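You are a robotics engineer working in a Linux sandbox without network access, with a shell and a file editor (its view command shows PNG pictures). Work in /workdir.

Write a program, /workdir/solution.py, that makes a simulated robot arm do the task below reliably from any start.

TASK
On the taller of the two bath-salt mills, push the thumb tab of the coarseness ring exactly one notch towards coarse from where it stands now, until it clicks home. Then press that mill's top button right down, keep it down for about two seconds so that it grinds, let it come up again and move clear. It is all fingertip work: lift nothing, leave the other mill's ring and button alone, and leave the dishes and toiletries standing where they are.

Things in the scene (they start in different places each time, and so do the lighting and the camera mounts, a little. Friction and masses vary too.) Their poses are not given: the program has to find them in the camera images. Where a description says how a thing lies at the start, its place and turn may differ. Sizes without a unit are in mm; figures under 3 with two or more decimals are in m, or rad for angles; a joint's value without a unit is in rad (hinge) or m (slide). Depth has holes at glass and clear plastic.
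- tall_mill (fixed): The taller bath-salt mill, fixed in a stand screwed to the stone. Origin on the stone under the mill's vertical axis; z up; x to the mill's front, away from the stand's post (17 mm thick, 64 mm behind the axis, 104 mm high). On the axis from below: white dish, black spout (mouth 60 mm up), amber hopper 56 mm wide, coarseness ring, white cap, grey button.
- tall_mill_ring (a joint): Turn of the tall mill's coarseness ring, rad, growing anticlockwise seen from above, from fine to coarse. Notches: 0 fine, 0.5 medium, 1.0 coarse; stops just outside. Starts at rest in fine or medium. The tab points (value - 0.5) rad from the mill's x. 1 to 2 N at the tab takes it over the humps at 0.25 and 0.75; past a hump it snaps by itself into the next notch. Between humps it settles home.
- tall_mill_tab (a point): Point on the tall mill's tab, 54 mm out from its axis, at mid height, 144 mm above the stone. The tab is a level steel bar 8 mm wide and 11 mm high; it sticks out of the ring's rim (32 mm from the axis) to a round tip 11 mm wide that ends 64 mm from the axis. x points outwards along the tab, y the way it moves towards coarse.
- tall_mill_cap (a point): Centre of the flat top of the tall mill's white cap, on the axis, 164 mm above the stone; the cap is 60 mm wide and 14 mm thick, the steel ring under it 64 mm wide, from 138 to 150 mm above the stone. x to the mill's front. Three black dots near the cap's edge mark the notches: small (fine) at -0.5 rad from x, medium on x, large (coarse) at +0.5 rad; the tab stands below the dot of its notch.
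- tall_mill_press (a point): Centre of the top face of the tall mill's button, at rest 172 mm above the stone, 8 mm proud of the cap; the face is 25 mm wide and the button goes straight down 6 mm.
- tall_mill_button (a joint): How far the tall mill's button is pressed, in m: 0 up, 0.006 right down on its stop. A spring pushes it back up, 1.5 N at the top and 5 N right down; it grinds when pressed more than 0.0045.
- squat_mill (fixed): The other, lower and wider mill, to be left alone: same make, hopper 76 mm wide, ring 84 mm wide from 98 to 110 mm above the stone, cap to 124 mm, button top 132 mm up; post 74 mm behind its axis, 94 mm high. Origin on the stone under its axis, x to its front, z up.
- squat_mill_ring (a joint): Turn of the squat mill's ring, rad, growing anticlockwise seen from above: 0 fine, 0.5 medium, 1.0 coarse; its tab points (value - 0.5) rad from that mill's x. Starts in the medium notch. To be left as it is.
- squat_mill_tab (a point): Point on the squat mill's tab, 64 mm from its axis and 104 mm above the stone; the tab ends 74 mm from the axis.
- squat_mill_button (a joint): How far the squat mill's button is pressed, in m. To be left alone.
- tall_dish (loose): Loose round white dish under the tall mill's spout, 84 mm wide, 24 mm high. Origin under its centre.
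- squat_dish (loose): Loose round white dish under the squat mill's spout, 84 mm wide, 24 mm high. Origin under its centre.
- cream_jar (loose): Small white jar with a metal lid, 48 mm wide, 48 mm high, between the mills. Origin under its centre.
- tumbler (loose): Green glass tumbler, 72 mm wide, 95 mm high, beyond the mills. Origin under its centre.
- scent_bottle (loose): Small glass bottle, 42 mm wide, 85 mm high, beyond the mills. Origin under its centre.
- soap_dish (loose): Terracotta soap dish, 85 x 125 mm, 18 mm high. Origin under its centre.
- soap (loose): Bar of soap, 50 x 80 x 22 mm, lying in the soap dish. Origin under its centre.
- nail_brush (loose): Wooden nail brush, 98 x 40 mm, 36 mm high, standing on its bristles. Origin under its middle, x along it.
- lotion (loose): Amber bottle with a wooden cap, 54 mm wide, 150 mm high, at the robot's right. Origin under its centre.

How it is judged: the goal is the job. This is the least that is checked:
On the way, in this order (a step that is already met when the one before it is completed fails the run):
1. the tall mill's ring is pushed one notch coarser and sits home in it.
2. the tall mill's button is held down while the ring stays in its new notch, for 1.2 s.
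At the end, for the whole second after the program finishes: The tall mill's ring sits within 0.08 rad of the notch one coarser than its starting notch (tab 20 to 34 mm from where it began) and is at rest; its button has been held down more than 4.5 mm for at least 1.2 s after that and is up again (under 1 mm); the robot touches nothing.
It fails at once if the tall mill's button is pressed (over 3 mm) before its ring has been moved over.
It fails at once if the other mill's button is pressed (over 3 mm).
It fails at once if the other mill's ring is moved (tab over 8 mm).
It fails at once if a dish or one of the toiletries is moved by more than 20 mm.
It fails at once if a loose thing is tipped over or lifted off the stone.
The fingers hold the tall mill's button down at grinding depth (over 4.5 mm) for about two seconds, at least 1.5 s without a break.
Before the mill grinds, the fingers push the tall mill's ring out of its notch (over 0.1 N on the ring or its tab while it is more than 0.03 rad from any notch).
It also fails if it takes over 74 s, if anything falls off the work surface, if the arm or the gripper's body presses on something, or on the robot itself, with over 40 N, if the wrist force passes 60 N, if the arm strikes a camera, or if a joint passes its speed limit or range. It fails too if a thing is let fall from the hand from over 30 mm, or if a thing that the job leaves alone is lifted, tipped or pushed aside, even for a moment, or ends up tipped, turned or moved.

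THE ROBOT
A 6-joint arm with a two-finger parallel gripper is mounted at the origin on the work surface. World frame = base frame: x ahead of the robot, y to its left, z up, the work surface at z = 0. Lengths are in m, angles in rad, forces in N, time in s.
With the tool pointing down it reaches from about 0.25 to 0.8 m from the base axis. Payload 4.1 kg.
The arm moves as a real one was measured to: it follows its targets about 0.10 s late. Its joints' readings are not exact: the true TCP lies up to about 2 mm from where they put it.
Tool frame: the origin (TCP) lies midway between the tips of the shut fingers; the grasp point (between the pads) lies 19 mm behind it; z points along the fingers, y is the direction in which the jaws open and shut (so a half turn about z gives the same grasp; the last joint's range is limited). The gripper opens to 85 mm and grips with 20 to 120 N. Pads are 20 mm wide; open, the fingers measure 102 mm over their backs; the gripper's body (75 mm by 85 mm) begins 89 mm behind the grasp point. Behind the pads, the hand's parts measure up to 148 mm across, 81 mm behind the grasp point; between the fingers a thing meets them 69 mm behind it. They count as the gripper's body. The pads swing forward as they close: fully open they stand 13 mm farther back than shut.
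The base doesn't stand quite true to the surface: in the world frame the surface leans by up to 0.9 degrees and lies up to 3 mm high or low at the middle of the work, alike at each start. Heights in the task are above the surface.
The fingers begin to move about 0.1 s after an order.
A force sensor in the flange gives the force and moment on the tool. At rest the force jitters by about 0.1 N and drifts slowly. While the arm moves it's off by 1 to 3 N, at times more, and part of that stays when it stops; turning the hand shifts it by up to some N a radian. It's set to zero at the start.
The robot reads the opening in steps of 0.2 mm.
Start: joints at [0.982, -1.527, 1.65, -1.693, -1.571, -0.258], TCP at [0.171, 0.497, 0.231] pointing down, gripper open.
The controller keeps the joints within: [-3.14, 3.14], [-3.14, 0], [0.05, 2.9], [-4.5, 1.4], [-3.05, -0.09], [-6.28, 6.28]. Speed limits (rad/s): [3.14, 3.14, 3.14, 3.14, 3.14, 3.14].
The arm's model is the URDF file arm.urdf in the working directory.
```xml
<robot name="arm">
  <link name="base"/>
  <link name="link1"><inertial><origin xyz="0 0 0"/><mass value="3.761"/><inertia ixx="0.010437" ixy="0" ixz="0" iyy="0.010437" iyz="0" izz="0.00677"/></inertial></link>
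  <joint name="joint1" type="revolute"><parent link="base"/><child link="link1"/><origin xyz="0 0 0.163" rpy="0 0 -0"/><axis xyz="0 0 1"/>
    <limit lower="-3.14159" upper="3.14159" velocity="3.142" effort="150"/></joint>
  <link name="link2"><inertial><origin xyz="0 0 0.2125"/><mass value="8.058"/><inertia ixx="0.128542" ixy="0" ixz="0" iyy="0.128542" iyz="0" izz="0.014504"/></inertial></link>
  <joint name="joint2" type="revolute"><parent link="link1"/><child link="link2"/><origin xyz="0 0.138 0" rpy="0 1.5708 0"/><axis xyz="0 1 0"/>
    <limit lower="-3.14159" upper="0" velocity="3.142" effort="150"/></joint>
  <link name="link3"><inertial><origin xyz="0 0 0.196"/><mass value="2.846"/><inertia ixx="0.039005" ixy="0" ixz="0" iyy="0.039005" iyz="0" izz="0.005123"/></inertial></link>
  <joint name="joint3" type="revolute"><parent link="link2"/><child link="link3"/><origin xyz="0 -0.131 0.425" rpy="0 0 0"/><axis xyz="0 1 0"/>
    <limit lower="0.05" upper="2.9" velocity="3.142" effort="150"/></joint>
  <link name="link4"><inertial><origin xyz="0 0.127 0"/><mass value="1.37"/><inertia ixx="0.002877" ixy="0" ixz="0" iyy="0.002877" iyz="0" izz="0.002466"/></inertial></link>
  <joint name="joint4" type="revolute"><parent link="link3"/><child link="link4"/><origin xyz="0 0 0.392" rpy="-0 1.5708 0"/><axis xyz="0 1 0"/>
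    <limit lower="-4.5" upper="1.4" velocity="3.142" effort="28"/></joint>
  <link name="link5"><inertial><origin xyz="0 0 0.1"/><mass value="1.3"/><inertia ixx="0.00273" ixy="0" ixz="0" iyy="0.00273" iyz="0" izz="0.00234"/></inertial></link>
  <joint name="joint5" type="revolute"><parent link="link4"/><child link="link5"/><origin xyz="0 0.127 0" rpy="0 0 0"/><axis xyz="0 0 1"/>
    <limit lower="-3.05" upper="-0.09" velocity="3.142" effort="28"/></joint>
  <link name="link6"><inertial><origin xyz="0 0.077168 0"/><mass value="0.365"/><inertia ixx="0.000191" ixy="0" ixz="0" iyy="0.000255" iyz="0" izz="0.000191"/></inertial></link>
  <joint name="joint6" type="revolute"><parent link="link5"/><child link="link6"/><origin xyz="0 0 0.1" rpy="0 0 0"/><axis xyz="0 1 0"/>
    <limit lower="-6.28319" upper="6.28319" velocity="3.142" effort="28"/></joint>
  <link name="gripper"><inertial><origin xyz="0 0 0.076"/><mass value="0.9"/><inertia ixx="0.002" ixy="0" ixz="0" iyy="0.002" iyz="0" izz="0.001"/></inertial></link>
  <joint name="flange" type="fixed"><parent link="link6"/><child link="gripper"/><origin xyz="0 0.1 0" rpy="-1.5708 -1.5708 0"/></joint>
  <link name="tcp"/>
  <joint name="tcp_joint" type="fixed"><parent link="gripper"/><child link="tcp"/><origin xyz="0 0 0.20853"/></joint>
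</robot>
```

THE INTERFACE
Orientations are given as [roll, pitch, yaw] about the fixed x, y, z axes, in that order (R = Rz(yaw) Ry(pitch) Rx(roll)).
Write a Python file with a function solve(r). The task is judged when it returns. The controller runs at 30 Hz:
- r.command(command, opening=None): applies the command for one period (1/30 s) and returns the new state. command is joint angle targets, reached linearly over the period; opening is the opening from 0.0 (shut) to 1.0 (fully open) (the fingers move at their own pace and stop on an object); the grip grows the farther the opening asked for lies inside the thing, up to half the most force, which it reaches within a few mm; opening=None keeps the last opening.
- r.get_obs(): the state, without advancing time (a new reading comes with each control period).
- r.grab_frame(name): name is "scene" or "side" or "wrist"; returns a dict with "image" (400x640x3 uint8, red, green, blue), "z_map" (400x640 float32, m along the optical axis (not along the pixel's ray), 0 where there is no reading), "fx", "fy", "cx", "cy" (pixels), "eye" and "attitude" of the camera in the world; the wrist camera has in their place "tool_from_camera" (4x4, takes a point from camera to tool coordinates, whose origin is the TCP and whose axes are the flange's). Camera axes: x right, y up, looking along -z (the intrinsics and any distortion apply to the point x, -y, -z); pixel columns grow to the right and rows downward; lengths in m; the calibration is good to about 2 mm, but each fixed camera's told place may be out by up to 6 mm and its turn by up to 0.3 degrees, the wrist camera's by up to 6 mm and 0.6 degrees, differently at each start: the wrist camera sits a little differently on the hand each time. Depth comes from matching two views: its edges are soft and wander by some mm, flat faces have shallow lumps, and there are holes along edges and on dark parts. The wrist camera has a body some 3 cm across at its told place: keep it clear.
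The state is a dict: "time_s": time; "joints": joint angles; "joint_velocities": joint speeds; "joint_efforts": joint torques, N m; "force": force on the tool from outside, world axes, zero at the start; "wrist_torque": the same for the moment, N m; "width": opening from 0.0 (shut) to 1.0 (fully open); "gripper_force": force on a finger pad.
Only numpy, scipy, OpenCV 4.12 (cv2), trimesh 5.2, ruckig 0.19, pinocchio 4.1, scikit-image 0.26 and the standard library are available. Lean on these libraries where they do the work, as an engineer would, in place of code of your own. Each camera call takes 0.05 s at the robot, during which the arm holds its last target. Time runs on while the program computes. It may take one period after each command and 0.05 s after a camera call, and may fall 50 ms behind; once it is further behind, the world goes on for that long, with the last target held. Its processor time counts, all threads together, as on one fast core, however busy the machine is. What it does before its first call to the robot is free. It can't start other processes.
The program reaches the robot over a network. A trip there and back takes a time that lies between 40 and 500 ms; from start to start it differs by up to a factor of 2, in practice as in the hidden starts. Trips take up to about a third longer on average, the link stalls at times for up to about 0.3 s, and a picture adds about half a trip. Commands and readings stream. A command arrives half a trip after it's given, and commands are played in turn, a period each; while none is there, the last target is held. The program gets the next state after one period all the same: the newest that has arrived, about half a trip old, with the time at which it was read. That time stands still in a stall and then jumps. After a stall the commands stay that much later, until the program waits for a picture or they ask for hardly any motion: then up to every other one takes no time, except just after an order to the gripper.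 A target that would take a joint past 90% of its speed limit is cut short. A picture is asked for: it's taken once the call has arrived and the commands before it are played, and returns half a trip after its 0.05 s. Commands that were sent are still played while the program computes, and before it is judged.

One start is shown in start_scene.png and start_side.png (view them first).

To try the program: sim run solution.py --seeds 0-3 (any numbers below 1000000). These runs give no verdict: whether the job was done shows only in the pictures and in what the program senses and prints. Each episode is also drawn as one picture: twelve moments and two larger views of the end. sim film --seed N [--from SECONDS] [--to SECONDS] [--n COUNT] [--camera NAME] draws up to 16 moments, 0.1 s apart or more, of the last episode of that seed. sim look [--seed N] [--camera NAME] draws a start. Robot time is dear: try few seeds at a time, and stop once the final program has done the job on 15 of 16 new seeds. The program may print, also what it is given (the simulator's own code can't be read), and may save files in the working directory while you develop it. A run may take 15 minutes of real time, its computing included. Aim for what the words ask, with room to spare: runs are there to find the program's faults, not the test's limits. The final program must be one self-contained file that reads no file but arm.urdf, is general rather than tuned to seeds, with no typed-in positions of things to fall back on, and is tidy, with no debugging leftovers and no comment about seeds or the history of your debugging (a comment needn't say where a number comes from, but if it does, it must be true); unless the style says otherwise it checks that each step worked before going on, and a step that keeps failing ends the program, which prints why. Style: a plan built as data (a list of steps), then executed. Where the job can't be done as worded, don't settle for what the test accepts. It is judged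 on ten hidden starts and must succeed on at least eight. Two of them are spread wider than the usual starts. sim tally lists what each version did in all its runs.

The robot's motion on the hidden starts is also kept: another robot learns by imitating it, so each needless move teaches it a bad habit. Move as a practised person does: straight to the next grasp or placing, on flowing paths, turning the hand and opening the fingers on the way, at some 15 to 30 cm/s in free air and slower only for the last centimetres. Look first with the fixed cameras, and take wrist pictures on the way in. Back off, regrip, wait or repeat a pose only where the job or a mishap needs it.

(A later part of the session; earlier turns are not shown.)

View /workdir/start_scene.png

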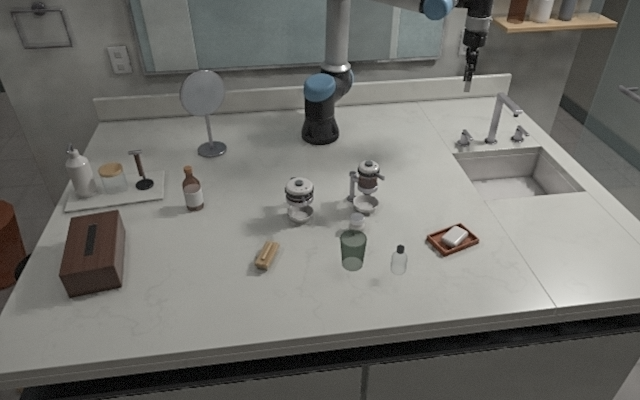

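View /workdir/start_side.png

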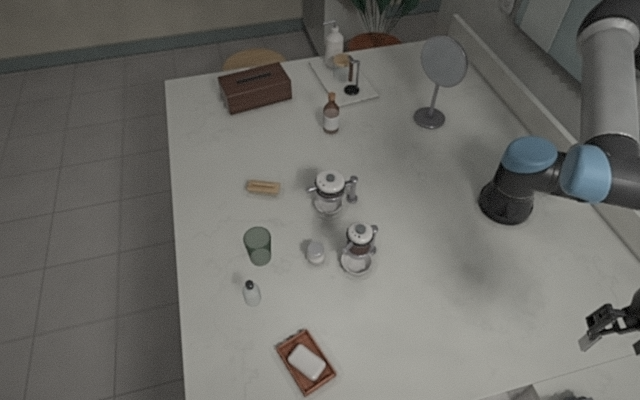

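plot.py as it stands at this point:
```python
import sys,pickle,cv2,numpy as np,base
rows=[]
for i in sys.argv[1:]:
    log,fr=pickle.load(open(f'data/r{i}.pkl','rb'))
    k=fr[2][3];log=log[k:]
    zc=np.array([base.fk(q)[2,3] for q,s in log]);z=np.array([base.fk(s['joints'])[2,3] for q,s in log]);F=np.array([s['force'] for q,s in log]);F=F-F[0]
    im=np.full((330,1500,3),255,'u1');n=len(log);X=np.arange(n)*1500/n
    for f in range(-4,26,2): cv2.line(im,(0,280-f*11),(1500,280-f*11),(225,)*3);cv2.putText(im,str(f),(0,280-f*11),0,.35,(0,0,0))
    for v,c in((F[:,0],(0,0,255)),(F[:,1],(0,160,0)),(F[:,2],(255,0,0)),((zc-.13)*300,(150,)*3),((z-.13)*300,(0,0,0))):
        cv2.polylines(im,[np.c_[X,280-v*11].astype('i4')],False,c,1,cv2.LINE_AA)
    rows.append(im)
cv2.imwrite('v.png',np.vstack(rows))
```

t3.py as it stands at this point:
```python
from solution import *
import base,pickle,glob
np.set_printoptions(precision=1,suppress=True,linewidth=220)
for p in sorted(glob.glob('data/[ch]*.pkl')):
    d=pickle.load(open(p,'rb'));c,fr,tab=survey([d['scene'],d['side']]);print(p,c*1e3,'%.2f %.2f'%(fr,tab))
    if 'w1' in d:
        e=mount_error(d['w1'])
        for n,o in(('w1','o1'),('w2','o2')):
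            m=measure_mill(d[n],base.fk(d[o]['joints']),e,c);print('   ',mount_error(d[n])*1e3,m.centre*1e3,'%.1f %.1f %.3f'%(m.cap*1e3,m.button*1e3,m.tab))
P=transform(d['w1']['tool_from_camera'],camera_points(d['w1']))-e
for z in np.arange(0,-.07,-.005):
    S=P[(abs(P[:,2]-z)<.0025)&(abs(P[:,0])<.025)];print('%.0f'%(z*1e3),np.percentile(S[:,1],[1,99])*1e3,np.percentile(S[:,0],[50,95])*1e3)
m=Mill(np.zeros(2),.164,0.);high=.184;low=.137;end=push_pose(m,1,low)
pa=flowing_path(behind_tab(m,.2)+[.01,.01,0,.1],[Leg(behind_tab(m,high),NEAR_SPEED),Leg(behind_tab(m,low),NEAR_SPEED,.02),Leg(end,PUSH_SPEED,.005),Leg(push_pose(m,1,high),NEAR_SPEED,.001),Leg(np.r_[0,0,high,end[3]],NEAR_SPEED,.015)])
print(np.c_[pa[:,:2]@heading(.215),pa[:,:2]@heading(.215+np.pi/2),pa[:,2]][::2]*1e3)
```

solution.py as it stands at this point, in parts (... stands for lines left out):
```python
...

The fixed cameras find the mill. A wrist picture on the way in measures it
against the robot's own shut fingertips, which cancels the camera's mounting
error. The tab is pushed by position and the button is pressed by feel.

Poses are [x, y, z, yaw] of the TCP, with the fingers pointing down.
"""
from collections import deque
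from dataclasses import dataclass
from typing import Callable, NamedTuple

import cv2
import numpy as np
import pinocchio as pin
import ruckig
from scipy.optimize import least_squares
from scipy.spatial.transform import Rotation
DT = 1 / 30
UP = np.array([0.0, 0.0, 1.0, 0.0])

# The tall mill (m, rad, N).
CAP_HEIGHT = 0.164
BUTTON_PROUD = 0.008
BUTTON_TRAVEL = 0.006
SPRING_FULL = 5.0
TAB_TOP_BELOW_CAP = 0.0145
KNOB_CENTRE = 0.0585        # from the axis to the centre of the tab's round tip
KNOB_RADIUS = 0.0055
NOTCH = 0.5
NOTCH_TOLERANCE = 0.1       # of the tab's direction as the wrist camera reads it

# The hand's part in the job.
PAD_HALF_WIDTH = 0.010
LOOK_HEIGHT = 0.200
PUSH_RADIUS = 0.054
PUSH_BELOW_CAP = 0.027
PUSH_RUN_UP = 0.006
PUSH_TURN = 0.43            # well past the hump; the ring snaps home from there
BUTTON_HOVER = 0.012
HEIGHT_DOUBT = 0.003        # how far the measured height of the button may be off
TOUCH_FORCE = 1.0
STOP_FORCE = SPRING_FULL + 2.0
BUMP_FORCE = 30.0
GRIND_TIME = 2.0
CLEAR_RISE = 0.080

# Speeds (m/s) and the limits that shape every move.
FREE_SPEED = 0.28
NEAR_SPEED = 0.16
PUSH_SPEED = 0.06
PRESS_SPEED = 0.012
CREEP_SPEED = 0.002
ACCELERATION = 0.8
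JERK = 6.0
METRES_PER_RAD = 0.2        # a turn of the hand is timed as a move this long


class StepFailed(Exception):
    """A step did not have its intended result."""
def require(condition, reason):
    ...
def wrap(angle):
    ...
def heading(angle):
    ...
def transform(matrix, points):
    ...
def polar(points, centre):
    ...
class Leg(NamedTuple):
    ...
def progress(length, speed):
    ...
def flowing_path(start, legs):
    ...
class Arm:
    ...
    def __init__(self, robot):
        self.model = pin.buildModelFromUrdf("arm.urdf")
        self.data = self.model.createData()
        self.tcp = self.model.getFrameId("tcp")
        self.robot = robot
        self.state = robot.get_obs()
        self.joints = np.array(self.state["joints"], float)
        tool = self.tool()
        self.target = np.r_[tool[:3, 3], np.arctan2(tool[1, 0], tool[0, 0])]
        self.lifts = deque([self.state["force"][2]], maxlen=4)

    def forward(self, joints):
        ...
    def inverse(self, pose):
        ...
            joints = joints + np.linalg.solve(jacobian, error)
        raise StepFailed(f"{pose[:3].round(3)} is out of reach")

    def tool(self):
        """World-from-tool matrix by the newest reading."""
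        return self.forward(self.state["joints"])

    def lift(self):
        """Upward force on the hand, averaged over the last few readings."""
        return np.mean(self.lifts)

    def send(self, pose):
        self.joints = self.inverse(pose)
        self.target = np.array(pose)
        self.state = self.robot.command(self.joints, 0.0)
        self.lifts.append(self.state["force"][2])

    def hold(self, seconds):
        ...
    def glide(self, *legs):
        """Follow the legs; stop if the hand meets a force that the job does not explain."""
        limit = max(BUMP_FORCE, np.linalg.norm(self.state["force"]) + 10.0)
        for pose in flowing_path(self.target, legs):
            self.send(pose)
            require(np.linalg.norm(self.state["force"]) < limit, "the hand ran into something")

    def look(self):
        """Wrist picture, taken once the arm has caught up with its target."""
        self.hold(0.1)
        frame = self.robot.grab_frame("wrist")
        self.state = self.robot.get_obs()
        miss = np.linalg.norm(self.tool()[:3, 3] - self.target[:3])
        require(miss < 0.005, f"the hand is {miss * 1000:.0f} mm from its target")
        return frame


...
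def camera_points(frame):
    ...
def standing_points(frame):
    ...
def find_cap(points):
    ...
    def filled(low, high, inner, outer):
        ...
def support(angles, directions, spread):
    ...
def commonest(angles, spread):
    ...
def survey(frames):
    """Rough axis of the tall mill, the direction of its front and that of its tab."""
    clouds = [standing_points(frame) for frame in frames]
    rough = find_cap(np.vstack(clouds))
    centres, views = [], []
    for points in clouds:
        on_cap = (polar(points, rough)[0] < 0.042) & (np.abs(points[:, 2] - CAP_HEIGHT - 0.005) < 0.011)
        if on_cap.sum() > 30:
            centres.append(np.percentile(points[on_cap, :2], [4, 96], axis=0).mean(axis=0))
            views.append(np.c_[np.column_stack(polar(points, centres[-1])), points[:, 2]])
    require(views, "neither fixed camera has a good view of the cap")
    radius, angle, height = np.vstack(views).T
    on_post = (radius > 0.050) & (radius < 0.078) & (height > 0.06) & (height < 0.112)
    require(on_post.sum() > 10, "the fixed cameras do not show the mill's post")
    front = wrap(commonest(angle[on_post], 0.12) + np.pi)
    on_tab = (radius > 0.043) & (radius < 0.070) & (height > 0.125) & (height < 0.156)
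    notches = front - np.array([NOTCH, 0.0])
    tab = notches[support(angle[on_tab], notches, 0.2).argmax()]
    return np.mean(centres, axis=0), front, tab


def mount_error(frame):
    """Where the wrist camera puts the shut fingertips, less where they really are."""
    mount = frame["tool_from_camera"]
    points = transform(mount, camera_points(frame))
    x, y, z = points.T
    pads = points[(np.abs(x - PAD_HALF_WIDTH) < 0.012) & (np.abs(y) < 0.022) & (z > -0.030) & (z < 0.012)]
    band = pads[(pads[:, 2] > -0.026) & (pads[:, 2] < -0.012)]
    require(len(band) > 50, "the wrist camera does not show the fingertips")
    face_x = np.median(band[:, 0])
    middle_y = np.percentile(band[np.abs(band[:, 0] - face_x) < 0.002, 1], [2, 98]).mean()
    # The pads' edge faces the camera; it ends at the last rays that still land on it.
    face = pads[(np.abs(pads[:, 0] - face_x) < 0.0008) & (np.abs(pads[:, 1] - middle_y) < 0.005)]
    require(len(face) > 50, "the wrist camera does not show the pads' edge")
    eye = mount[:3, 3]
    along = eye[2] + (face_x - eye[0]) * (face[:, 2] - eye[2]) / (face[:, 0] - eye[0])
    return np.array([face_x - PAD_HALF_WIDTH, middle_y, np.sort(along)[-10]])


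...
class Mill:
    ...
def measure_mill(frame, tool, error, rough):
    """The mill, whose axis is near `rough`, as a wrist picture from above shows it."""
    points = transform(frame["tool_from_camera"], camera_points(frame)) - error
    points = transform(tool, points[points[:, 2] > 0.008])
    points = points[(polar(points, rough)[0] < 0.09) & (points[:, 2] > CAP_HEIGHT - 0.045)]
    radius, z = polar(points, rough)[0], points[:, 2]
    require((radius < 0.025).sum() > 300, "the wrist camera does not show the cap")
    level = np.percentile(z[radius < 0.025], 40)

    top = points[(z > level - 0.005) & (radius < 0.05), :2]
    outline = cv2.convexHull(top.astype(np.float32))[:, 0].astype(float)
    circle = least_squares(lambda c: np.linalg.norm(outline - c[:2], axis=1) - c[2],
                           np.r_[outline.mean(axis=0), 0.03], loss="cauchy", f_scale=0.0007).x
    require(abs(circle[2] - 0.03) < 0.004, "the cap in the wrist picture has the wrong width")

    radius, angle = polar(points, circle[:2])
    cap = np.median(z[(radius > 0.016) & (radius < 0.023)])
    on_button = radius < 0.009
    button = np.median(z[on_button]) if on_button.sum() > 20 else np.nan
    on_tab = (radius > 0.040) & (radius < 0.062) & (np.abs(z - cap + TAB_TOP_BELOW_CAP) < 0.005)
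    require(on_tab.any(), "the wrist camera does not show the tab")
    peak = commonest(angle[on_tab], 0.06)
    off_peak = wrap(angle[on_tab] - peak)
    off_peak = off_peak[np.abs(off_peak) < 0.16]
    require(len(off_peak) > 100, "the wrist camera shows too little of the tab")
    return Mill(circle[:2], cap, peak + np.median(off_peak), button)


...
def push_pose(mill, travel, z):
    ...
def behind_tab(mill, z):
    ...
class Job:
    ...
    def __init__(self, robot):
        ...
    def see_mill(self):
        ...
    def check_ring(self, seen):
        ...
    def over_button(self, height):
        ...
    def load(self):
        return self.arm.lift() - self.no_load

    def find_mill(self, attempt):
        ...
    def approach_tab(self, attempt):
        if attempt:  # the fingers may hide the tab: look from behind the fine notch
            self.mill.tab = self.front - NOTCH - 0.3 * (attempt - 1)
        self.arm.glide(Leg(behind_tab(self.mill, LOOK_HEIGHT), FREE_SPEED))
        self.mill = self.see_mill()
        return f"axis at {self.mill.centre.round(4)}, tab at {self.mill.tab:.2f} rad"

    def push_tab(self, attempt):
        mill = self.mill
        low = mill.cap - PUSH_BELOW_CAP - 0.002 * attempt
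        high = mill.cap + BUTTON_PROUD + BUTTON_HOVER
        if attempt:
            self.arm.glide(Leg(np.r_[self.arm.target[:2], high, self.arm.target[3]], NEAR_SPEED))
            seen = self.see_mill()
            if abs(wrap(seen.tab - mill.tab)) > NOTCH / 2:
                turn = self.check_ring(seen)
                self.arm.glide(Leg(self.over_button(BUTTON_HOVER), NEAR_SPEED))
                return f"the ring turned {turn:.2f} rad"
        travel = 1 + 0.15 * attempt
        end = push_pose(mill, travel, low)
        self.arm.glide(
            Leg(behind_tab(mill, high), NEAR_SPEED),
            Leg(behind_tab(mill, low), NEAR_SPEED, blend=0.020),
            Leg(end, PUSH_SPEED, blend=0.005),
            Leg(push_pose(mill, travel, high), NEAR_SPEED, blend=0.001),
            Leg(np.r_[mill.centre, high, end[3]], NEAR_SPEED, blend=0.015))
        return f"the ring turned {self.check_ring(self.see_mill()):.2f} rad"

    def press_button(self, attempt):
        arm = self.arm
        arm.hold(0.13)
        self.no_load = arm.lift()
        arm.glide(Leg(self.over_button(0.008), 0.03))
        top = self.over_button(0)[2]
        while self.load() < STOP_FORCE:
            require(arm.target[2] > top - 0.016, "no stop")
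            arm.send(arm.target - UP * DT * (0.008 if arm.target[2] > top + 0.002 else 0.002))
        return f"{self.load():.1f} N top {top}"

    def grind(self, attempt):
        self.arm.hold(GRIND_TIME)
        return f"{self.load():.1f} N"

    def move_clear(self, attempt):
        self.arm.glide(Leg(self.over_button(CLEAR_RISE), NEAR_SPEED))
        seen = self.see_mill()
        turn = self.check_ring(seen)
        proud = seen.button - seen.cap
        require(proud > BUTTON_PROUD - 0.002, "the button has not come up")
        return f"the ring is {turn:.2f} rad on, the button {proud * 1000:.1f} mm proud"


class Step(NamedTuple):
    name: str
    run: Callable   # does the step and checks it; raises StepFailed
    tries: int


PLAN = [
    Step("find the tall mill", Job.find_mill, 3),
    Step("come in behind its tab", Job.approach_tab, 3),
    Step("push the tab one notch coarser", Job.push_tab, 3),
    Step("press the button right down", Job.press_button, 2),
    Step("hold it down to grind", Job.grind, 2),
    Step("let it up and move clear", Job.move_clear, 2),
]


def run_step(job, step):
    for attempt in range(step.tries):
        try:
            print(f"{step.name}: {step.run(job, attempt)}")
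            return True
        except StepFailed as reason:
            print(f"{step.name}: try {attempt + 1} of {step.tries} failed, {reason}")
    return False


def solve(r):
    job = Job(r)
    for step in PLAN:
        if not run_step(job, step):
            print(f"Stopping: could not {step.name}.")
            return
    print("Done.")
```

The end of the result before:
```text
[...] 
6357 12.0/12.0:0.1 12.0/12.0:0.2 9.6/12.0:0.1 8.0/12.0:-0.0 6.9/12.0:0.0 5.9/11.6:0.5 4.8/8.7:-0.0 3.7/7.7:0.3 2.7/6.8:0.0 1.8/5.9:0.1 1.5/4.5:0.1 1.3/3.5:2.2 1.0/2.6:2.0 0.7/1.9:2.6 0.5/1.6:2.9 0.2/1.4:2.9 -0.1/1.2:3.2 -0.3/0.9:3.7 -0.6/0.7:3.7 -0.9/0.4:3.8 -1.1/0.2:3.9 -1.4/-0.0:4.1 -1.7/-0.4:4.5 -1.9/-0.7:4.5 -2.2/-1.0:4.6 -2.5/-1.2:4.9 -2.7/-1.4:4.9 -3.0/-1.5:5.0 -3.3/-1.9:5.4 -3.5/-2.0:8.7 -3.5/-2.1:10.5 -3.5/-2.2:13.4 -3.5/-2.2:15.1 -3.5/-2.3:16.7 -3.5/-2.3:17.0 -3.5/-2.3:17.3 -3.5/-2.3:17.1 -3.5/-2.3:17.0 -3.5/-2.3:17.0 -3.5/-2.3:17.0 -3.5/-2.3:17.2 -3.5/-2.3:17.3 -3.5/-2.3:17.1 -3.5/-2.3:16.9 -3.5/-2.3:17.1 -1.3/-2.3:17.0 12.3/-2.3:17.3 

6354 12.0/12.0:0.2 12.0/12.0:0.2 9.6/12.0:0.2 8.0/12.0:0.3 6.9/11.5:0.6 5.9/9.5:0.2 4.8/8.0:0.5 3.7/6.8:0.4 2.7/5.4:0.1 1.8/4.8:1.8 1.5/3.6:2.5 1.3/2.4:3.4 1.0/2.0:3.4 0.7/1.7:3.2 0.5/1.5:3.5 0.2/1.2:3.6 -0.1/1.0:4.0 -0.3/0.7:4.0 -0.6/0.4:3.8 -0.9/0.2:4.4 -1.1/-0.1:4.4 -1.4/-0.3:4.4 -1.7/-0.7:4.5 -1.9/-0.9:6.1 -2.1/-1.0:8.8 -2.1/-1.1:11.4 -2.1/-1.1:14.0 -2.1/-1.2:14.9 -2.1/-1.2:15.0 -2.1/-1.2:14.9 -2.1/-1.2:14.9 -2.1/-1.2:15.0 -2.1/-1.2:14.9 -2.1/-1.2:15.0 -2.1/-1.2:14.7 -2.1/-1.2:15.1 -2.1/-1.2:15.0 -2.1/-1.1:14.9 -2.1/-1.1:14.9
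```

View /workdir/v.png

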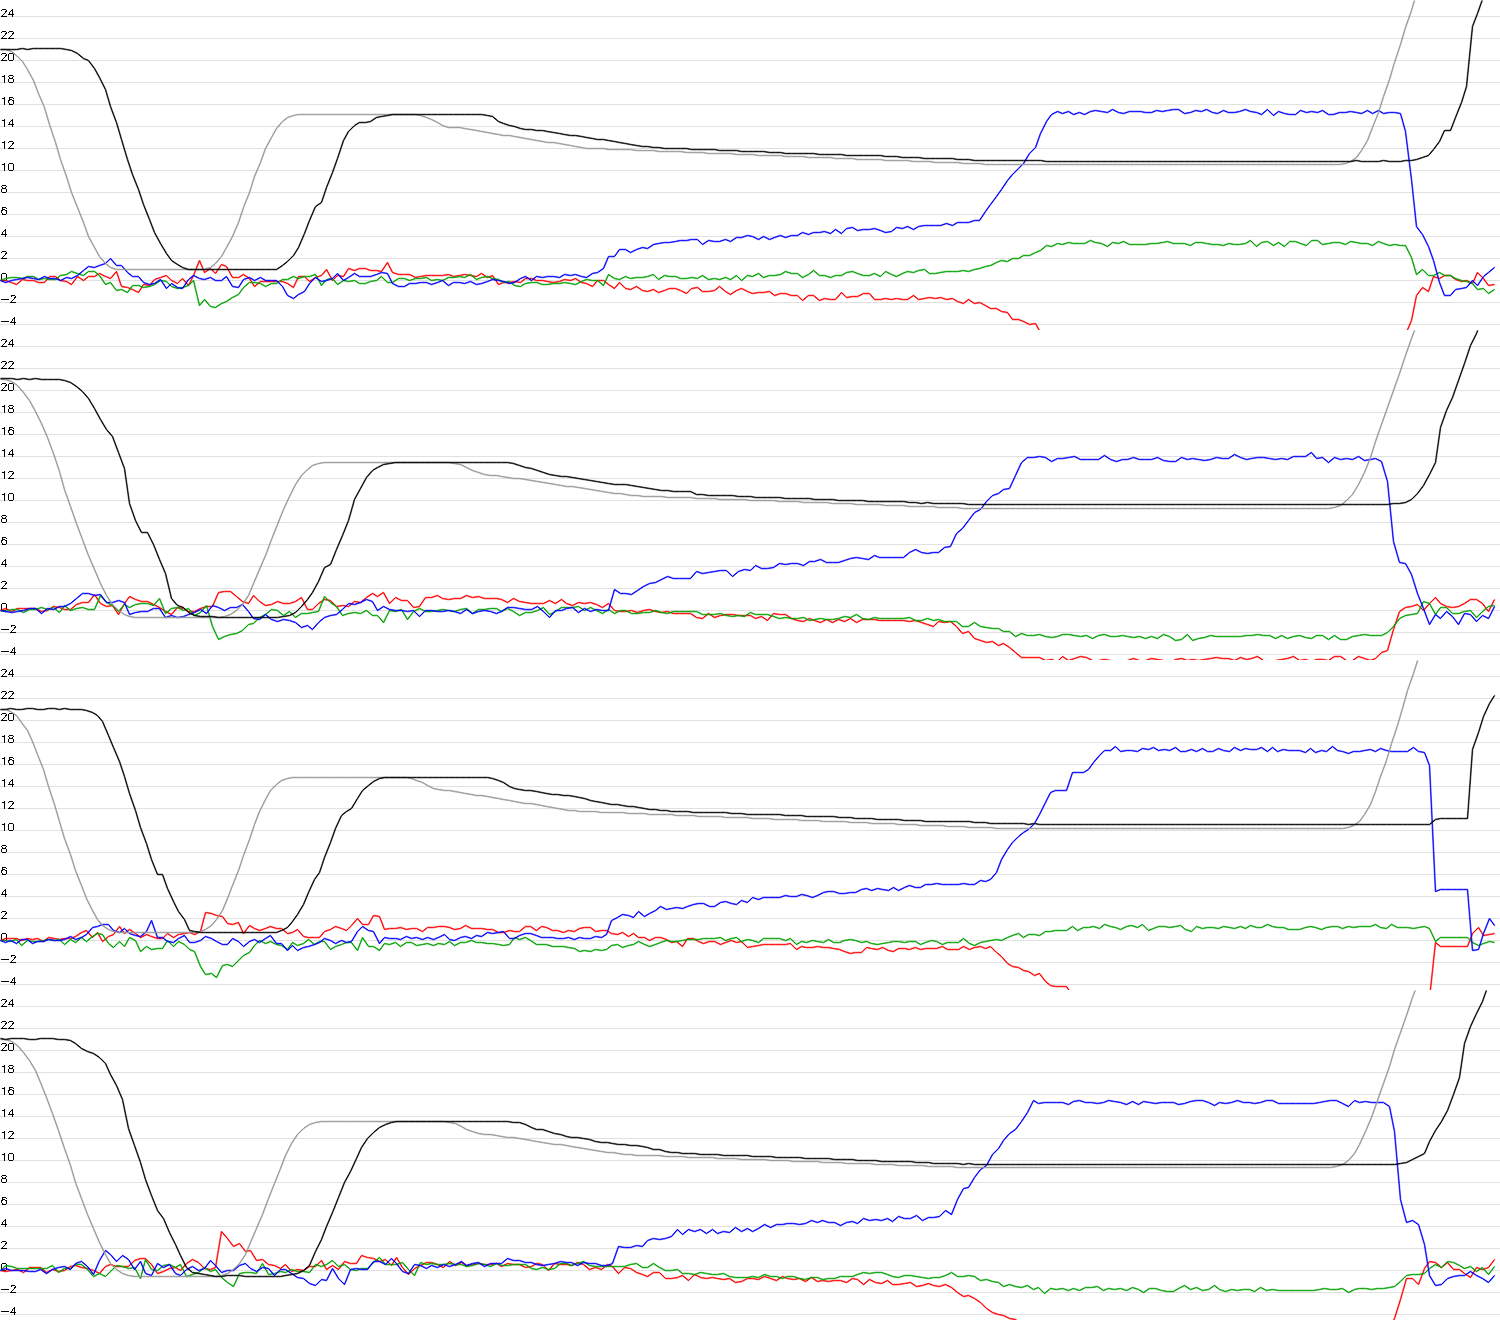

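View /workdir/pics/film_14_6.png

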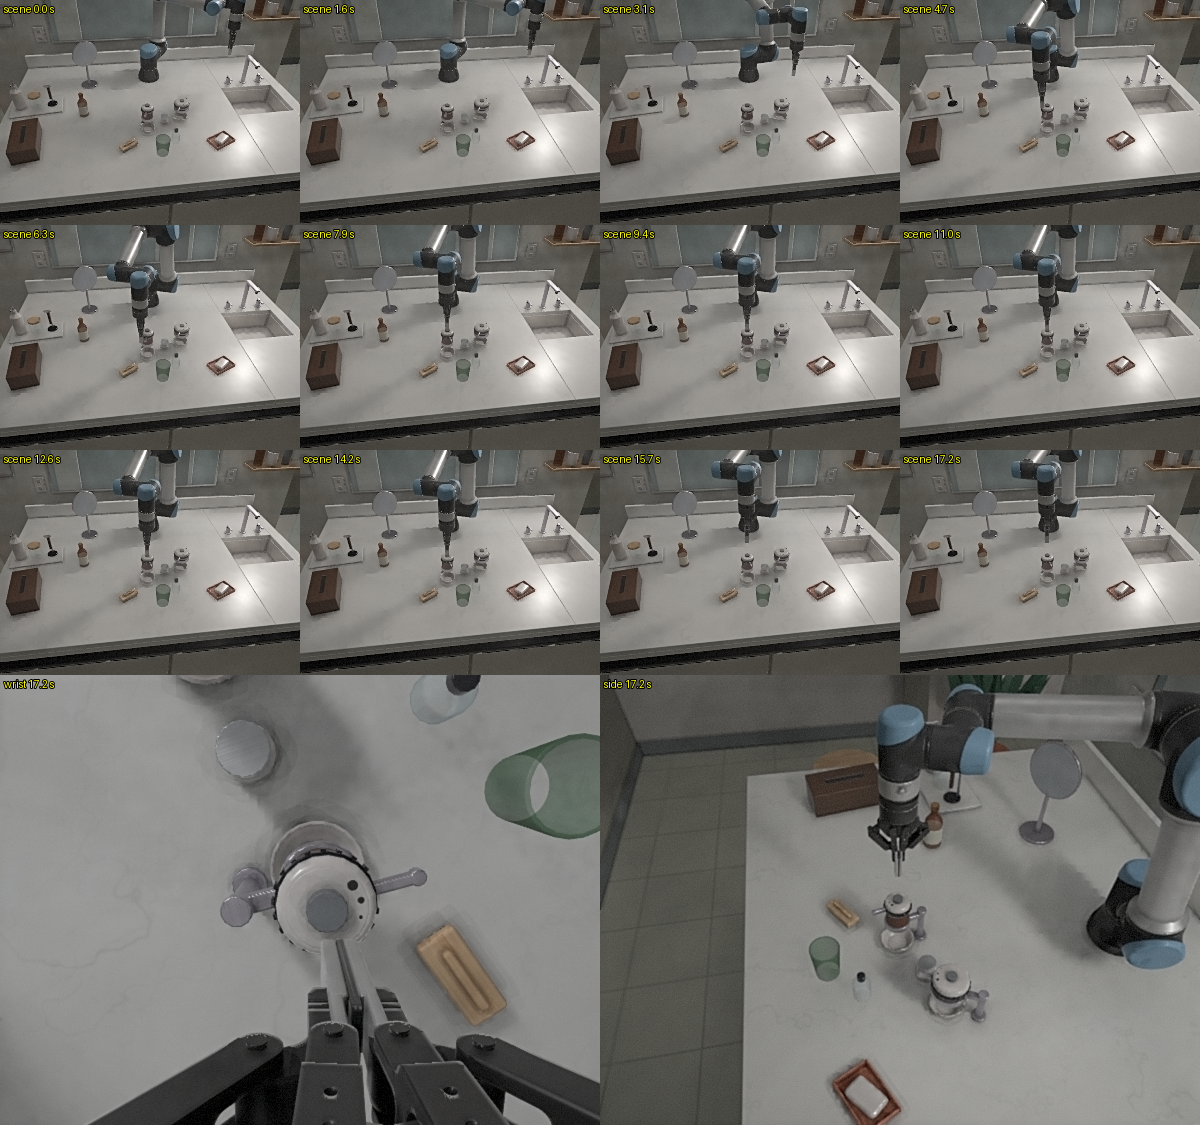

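```bash
cd /workdir; python - <<'E'
s=open('solution.py').read()
def rep(a,b):
    global s
    assert s.count(a)==1,a
    s=s.replace(a,b)
def between(a,b,new):
    global s
    i=s.index(a);j=s.index(b,i);s=s[:i]+new+s[j:]
rep("from collections import deque\n","")
rep("SPRING_FULL = 5.0\n","GRIND_DEPTH = 0.0045\nSPRING_FULL = 5.0\n")
between("PAD_HALF_WIDTH = 0.010","# Speeds","""PAD_HALF_WIDTH = 0.010
TIP_BEYOND_EDGE = 0.0048    # the tips touch this far beyond their end in the depth picture
LOOK_HEIGHT = 0.200
PUSH_RADIUS = 0.054
PUSH_BELOW_CAP = 0.029
PUSH_RUN_UP = 0.006
PUSH_TURN = 0.43            # well past the hump; the ring snaps home from there
BUTTON_HOVER = 0.010
HEIGHT_DOUBT = 0.003        # how far the measured height of the button may be off
ARM_GIVE = 0.0005           # the arm yields this much under the button's spring
TOUCH_FORCE = 0.9
STOP_FORCE = SPRING_FULL + 2.0
BUMP_FORCE = 30.0
GRIND_TIME = 2.0
RELEASE_DELAY = 0.45        # link and arm keep the button down this long past the last reading
CLEAR_RISE = 0.080

""")
rep("PRESS_SPEED = 0.012\nCREEP_SPEED = 0.002\n","PRESS_SPEED = 0.015\nCREEP_SPEED = 0.001\nPRESS_EASING = 0.12         # time constant (s) of the slowing towards the button's stop\n")
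rep('''        self.lifts = deque([self.state["force"][2]], maxlen=4)\n''','')
between("    def lift(self):","    def send(",'''    def height(self):
        return self.tool()[2, 3]

''')
rep('''        self.lifts.append(self.state["force"][2])\n''','')
rep('''    def look(self):''','''    def rise_to(self, z):
        """Go straight up to z, unless the hand is that high already."""
        if self.target[2] < z - 0.001:
            self.glide(Leg(self.target + UP * (z - self.target[2]), NEAR_SPEED))

    def look(self):''')
rep("np.sort(along)[-10]])","np.sort(along)[-10] + TIP_BEYOND_EDGE])")
rep("(z > level - 0.005) & (radius < 0.05)","(np.abs(z - level) < 0.005) & (radius < 0.05)")
rep("points[points[:, 2] > 0.008]","points[points[:, 2] > 0.005]")
rep('''        return self.arm.lift() - self.no_load''','''        """Upward force of the button on the fingers."""
        return self.arm.state["force"][2] - self.no_load''')
between("    def push_tab(","class Step(NamedTuple)",'''    def push_tab(self, attempt):
        arm, mill = self.arm, self.mill
        high = self.over_button(BUTTON_HOVER)[2]
        if attempt:  # push again only if the ring is still in its first notch
            arm.rise_to(high)
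            seen = self.see_mill()
            if abs(wrap(seen.tab - mill.tab)) > NOTCH / 2:
                turn = self.check_ring(seen)
                arm.glide(Leg(self.over_button(BUTTON_HOVER), NEAR_SPEED))
                return f"the ring turned {turn:.2f} rad"
        low = mill.cap - PUSH_BELOW_CAP - 0.002 * attempt
        travel = 1 + 0.15 * attempt
        end = push_pose(mill, travel, low)
        arm.glide(Leg(behind_tab(mill, high), NEAR_SPEED),
                  Leg(behind_tab(mill, low), NEAR_SPEED, blend=0.020),
                  Leg(end, PUSH_SPEED, blend=0.005),
                  Leg(push_pose(mill, travel, high), NEAR_SPEED, blend=0.001),
                  Leg(np.r_[mill.centre, high, end[3]], NEAR_SPEED, blend=0.015))
        return f"the ring turned {self.check_ring(self.see_mill()):.2f} rad"

    def press_button(self, attempt):
        """Go down until the button's stop is felt.

        Readings arrive late, so the hand only creeps once it is a button's
        travel below the last height at which it was known to be in free air.
        """
        arm = self.arm
        if attempt:
            arm.glide(Leg(self.over_button(BUTTON_HOVER), NEAR_SPEED))
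            self.check_ring(self.see_mill())
        top = self.over_button(0)[2]
        free = top + HEIGHT_DOUBT
        idle = [arm.state["force"][2]]
        self.no_load = idle[0]
        while self.load() < STOP_FORCE:
            require(arm.target[2] > top - BUTTON_TRAVEL - 2 * HEIGHT_DOUBT, "no stop was felt")
            if arm.height() > top + HEIGHT_DOUBT:
                idle.append(arm.state["force"][2])
                self.no_load = np.median(idle)
            elif self.load() < TOUCH_FORCE:
                free = arm.height()
            room = arm.target[2] - (free - BUTTON_TRAVEL - ARM_GIVE)
            arm.send(arm.target - UP * DT * np.clip(room / PRESS_EASING, CREEP_SPEED, PRESS_SPEED))
        stroke = free - arm.height()
        require(stroke > GRIND_DEPTH, f"the fingers were stopped after {stroke * 1000:.1f} mm")
        return f"on its stop, {(top - arm.height()) * 1000:.1f} mm below its top as seen"

    def grind(self, attempt):
        if attempt:
            self.press_button(attempt)
        until = self.arm.state["time_s"] + GRIND_TIME - RELEASE_DELAY
        while self.arm.state["time_s"] < until:
            self.arm.hold(DT)
            require(self.load() > SPRING_FULL, "the button came off its stop")
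        return f"held with {self.load():.1f} N"

    def move_clear(self, attempt):
        self.arm.rise_to(self.over_button(CLEAR_RISE)[2])
        seen = self.see_mill()
        turn = self.check_ring(seen)
        proud = seen.button - seen.cap
        require(proud > BUTTON_PROUD - 0.001, "the button has not come up")
        return f"the ring is {turn:.2f} rad on, the button {proud * 1000:.1f} mm proud"


''')
rep('''{step.name}.")
''','''{step.name}.")
            job.arm.rise_to(LOOK_HEIGHT)
''')
open('solution.py','w').write(s)
E
cat > t4.py <<'E'
from solution import *
import solution,pickle,glob
for p in sorted(glob.glob('data/[ch]*.pkl')):
    d=pickle.load(open(p,'rb'));out=[]
    for fs in(['scene','side'],['scene'],['side']):
        try:c,fr,tab=survey([d[n] for n in fs]);out.append('%s %.2f %.2f'%((c*1e3).round(),fr,tab))
        except StepFailed as e: out.append(str(e))
    print(out)
E
python t4.py; cat solution.py tail.py > dev.py; sim run dev.py --seeds 0-3
```

```text
['[527. 101.] 0.31 0.31', '[528. 100.] 0.31 0.31', '[527. 103.] 0.31 0.31']
['[ 516. -135.] 0.80 0.80', '[ 521. -140.] 0.80 0.80', '[ 511. -130.] 0.80 0.80']
['[466. 207.] 0.45 0.45', '[464. 203.] 0.42 0.42', '[468. 212.] 0.56 0.56']
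['[ 499. -245.] -0.21 -0.71', "the fixed cameras do not show the mill's post", '[ 497. -245.] -0.21 -0.71']
['[ 535. -202.] 0.03 0.03', "the fixed cameras do not show the mill's post", '[ 533. -197.] 0.03 -0.47']
['[549. 285.] -0.10 -0.60', "the fixed cameras do not show the mill's post", '[549. 289.] -0.10 -0.60']
['[576. -72.] 0.24 -0.26', "the fixed cameras do not show the mill's post", '[572. -67.] 0.24 -0.26']
['[480. 254.] 0.31 0.31', '[479. 250.] 0.21 0.21', '[481. 257.] 0.38 0.38']
['[ 452. -235.] 0.07 -0.43', "the fixed cameras do not show the mill's post", '[ 445. -236.] 0.07 -0.43']
['[ 502. -221.] 0.07 0.07', "the fixed cameras do not show the mill's post", '[ 501. -219.] 0.07 -0.43']
seed 0: ran (13.17 s, 0.12 s of it while the program computed)
  peaks (forces smoothed over 0.04 s; joint_speed as a share of its limit): {'wrist_N': 10.89, 'joint_speed': 0.32}
  printed:
    find the tall mill: axis near [0.527 0.101]
    come in behind its tab: axis at [0.5285 0.0964], tab at 0.30 rad
    push the tab one notch coarser: the ring turned 0.49 rad
    press the button right down: on its stop, 7.6 mm below its top as seen
    hold it down to grind: held with 10.4 N
    let it up and move clear: the ring is 0.50 rad on, the button 8.0 mm proud
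    Done.
    log 8967
seed 1: ran (15.66 s, 0.16 s of it while the program computed)
  peaks (forces smoothed over 0.04 s; joint_speed as a share of its limit): {'wrist_N': 12.13, 'joint_speed': 0.25}
  printed:
    find the tall mill: axis near [ 0.499 -0.245]
    come in behind its tab: axis at [ 0.4971 -0.2518], tab at -0.77 rad
    push the tab one notch coarser: the ring turned 0.50 rad
    press the button right down: on its stop, 6.2 mm below its top as seen
    hold it down to grind: held with 11.6 N
    let it up and move clear: the ring is 0.50 rad on, the button 8.1 mm proud
    Done.
    log 8966
seed 2: ran (13.22 s, 0.11 s of it while the program computed)
  peaks (forces smoothed over 0.04 s; joint_speed as a share of its limit): {'wrist_N': 12.87, 'joint_speed': 0.37}
  printed:
    find the tall mill: axis near [0.466 0.207]
    come in behind its tab: axis at [0.4588 0.2021], tab at 0.57 rad
    push the tab one notch coarser: the ring turned 0.51 rad
    press the button right down: on its stop, 7.2 mm below its top as seen
    hold it down to grind: held with 12.1 N
    let it up and move clear: the ring is 0.50 rad on, the button 8.1 mm proud
    Done.
    log 8964
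seed 3: ran (14.37 s, 0.05 s of it while the program computed)
  peaks (forces smoothed over 0.04 s; joint_speed as a share of its limit): {'wrist_N': 11.84, 'joint_speed': 0.38}
  printed:
    find the tall mill: axis near [ 0.516 -0.135]
    come in behind its tab: axis at [ 0.5127 -0.1426], tab at 0.85 rad
    push the tab one notch coarser: the ring turned 0.51 rad
    press the button right down: on its stop, 7.3 mm below its top as seen
    hold it down to grind: held with 11.3 N
    let it up and move clear: the ring is 0.48 rad on, the button 8.0 mm proud
    Done.
    log 8965
seed 0 drawn, picture: /workdir/pics/film_18_0.png
seed 1 drawn, picture: /workdir/pics/film_18_1.png
seed 2 drawn, picture: /workdir/pics/film_18_2.png
seed 3 drawn, picture: /workdir/pics/film_18_3.png
4 run
```

```bash
cd /workdir; python plot.py 8967 8966 8964 8965
cat > an.py <<'E'
import sys,pickle,base,numpy as np
for i in sys.argv[1:]:
    log,fr=pickle.load(open(f'data/r{i}.pkl','rb'));L=log[fr[3][3]:]
    t=np.array([s['time_s'] for q,s in L]);z=np.array([base.fk(s['joints'])[2,3] for q,s in L]);F=np.array([s['force'][2] for q,s in L]);F-=F[:5].mean()
    m=F>6.5;zs=z[m].max();d=z<zs+.0013
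    print(i,'at stop %.2f s, deep %.2f s'%(np.ptp(t[m]),np.ptp(t[d])))
E
python an.py 8967 8966 8964 8965; sim film --seed 3 --from 4.5 --to 8.5 --n 12 --camera wrist
```

View /workdir/v.png

```text
8967 at stop 1.98 s, deep 2.47 s
8966 at stop 2.15 s, deep 3.06 s
8964 at stop 2.07 s, deep 2.68 s
8965 at stop 2.03 s, deep 2.77 s
picture: /workdir/pics/part_0_3.png
```

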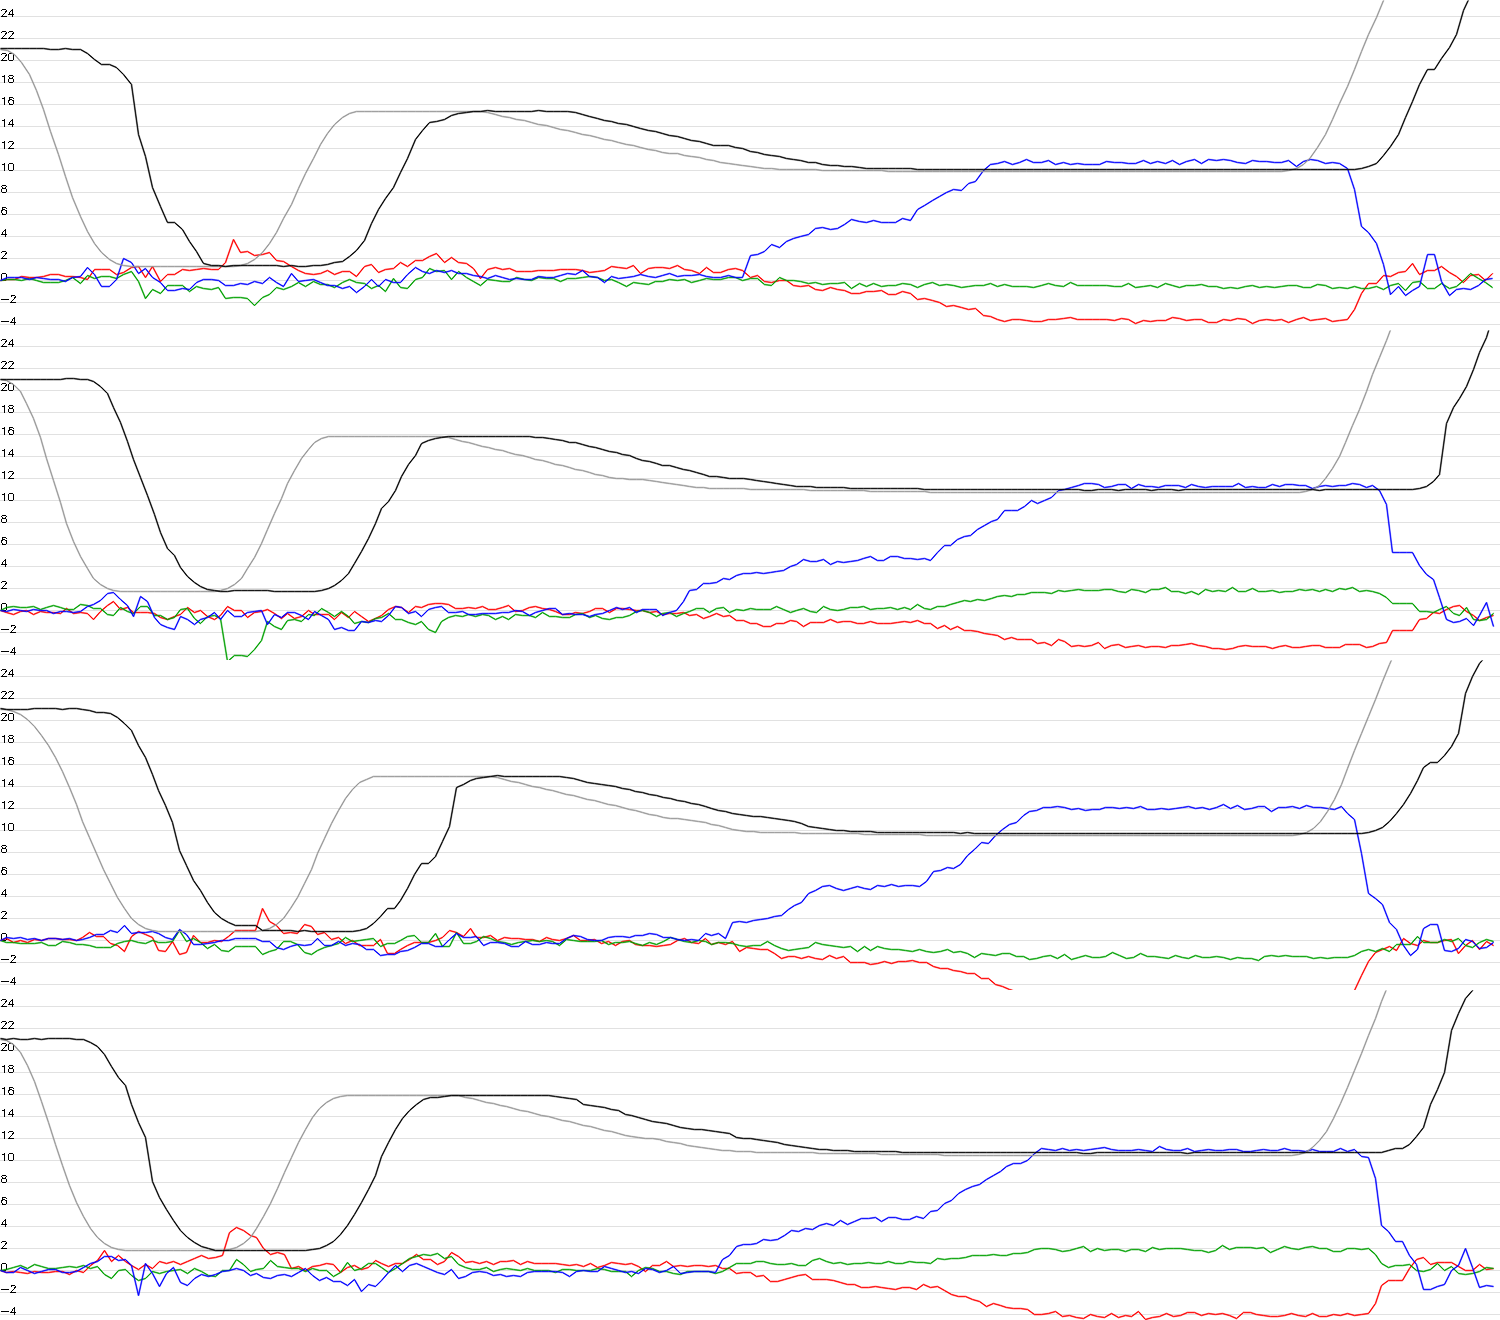

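View /workdir/pics/part_0_3.png

```bash
cd /workdir; sim film --seed 0 --from 4.2 --to 5.7 --n 16 --camera wrist
```

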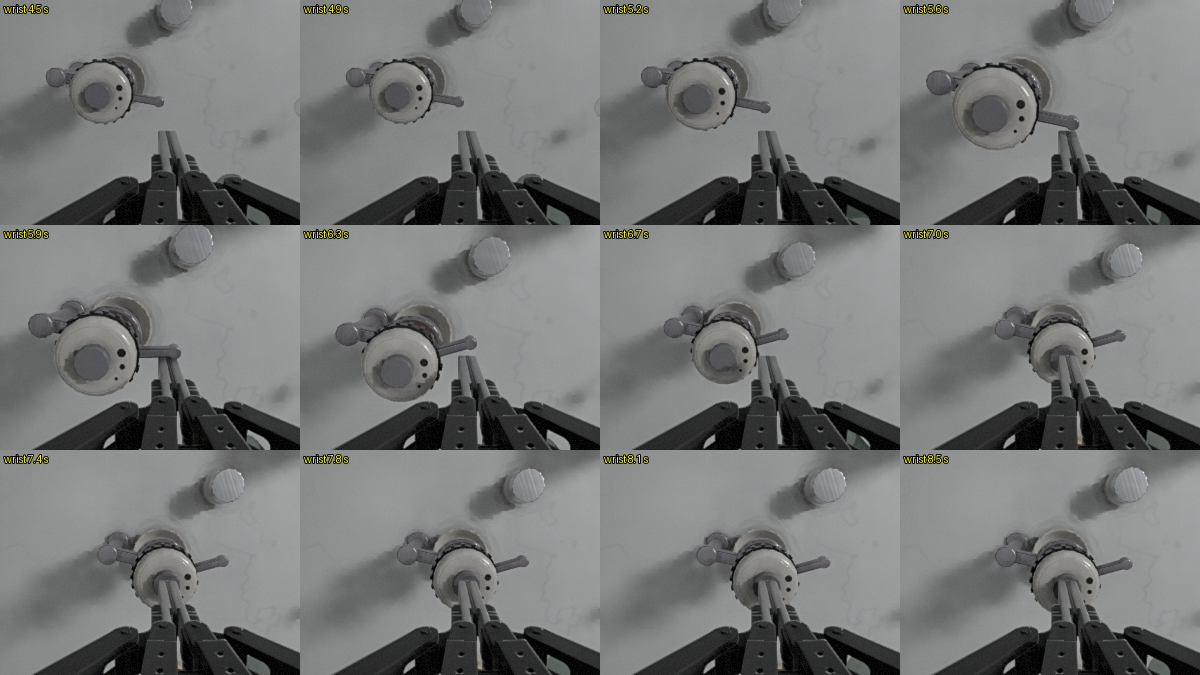

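```text
picture: /workdir/pics/part_1_0.png
```

View /workdir/pics/part_1_0.png

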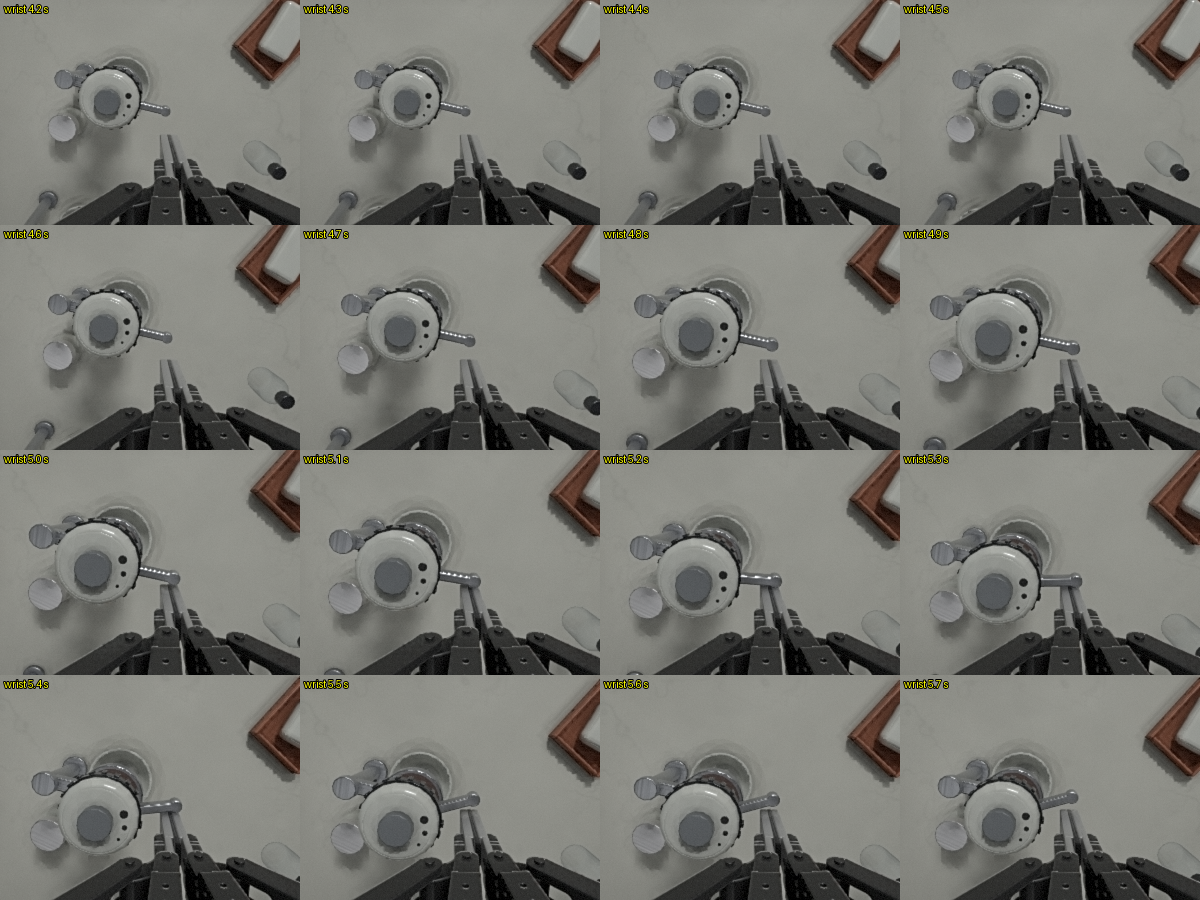

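```bash
cd /workdir; python - <<'E'
s=open('solution.py').read()
def rep(a,b):
    global s
    assert s.count(a)==1,a
    s=s.replace(a,b)
rep("TIP_BEYOND_EDGE = 0.0048","TIP_BEYOND_EDGE = 0.0043")
rep("ARM_GIVE = 0.0005           # the arm yields this much under the button's spring","ARM_GIVE = 0.001            # allowance for the arm yielding under the button's force")
rep("RELEASE_DELAY = 0.45        # link and arm keep the button down this long past the last reading","RELEASE_DELAY = 0.55        # allowance for the lag of link and arm in letting go")
rep('''    centres, views = [], []
    for points in clouds:''','''    centres, views, eye = [], [], None
    for frame, points in zip(frames, clouds):''')
rep('''points[:, 2]])
    require(views''','''points[:, 2]])
            eye = frame["eye"]
    require(views''')
rep('''    require(on_post.sum() > 10, "the fixed cameras do not show the mill's post")
    front = wrap(commonest(angle[on_post], 0.12) + np.pi)
''','''    if on_post.sum() > 10:
        front = wrap(commonest(angle[on_post], 0.12) + np.pi)
    else:  # the post is hidden behind the mill, so its front faces the camera
        front = polar(eye[None], rough)[1][0]
''')
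rep("# the tips touch this far beyond their end in the depth picture","# the tips touch this far beyond their end in the depth picture")
open('solution.py','w').write(s)
E
python t4.py
cat solution.py > fault.py; cat >> fault.py <<'E'

_s=survey
def survey(fr):
    c,f,t=_s(fr); return c+[.008,-.008],f,t+.55
_p=push_pose
def push_pose(m,tr,z): return _p(m,-.5 if tr==1 else tr,z)
E
sim run fault.py --seeds 10-11
```

```text
['[527. 101.] 0.31 0.31', '[528. 100.] 0.31 0.31', '[527. 103.] 0.31 0.31']
['[ 516. -135.] 0.80 0.80', '[ 521. -140.] 0.80 0.80', '[ 511. -130.] 0.80 0.80']
['[466. 207.] 0.45 0.45', '[464. 203.] 0.42 0.42', '[468. 212.] 0.56 0.56']
['[ 499. -245.] -0.21 -0.71', '[ 500. -246.] 0.03 -0.47', '[ 497. -245.] -0.21 -0.71']
['[ 535. -202.] 0.03 0.03', '[ 537. -206.] 0.03 0.03', '[ 533. -197.] 0.03 -0.47']
['[549. 285.] -0.10 -0.60', '[550. 280.] -0.41 -0.41', '[549. 289.] -0.10 -0.60']
['[576. -72.] 0.24 -0.26', '[579. -76.] -0.11 -0.11', '[572. -67.] 0.24 -0.26']
['[480. 254.] 0.31 0.31', '[479. 250.] 0.21 0.21', '[481. 257.] 0.38 0.38']
['[ 452. -235.] 0.07 -0.43', '[ 460. -233.] 0.04 -0.46', '[ 445. -236.] 0.07 -0.43']
['[ 502. -221.] 0.07 0.07', '[ 502. -223.] 0.04 0.04', '[ 501. -219.] 0.07 -0.43']
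seed 10: ran (17.36 s)
  peaks (forces smoothed over 0.04 s; joint_speed as a share of its limit): {'wrist_N': 13.83, 'joint_speed': 0.32}
  printed:
    find the tall mill: axis near [ 0.561 -0.082]
    come in behind its tab: axis at [ 0.547  -0.0853], tab at 0.38 rad
    push the tab one notch coarser: try 1 of 3 failed, the ring stands 0.01 rad from its start
    push the tab one notch coarser: the ring turned 0.51 rad
    press the button right down: on its stop, 6.1 mm below its top as seen
    hold it down to grind: held with 12.7 N
    let it up and move clear: the ring is 0.51 rad on, the button 8.1 mm proud
    Done.
seed 11: ran (17.01 s)
  peaks (forces smoothed over 0.04 s; joint_speed as a share of its limit): {'wrist_N': 12.3, 'joint_speed': 0.37}
  printed:
    find the tall mill: axis near [ 0.44 -0.23]
    come in behind its tab: axis at [ 0.4287 -0.2241], tab at -0.02 rad
    push the tab one notch coarser: try 1 of 3 failed, the ring stands 0.00 rad from its start
    push the tab one notch coarser: the ring turned 0.50 rad
    press the button right down: on its stop, 4.6 mm below its top as seen
    hold it down to grind: held with 11.2 N
    let it up and move clear: the ring is 0.49 rad on, the button 8.2 mm proud
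    Done.
seed 10 drawn, picture: /workdir/pics/film_20_10.png
seed 11 drawn, picture: /workdir/pics/film_20_11.png
2 run
```

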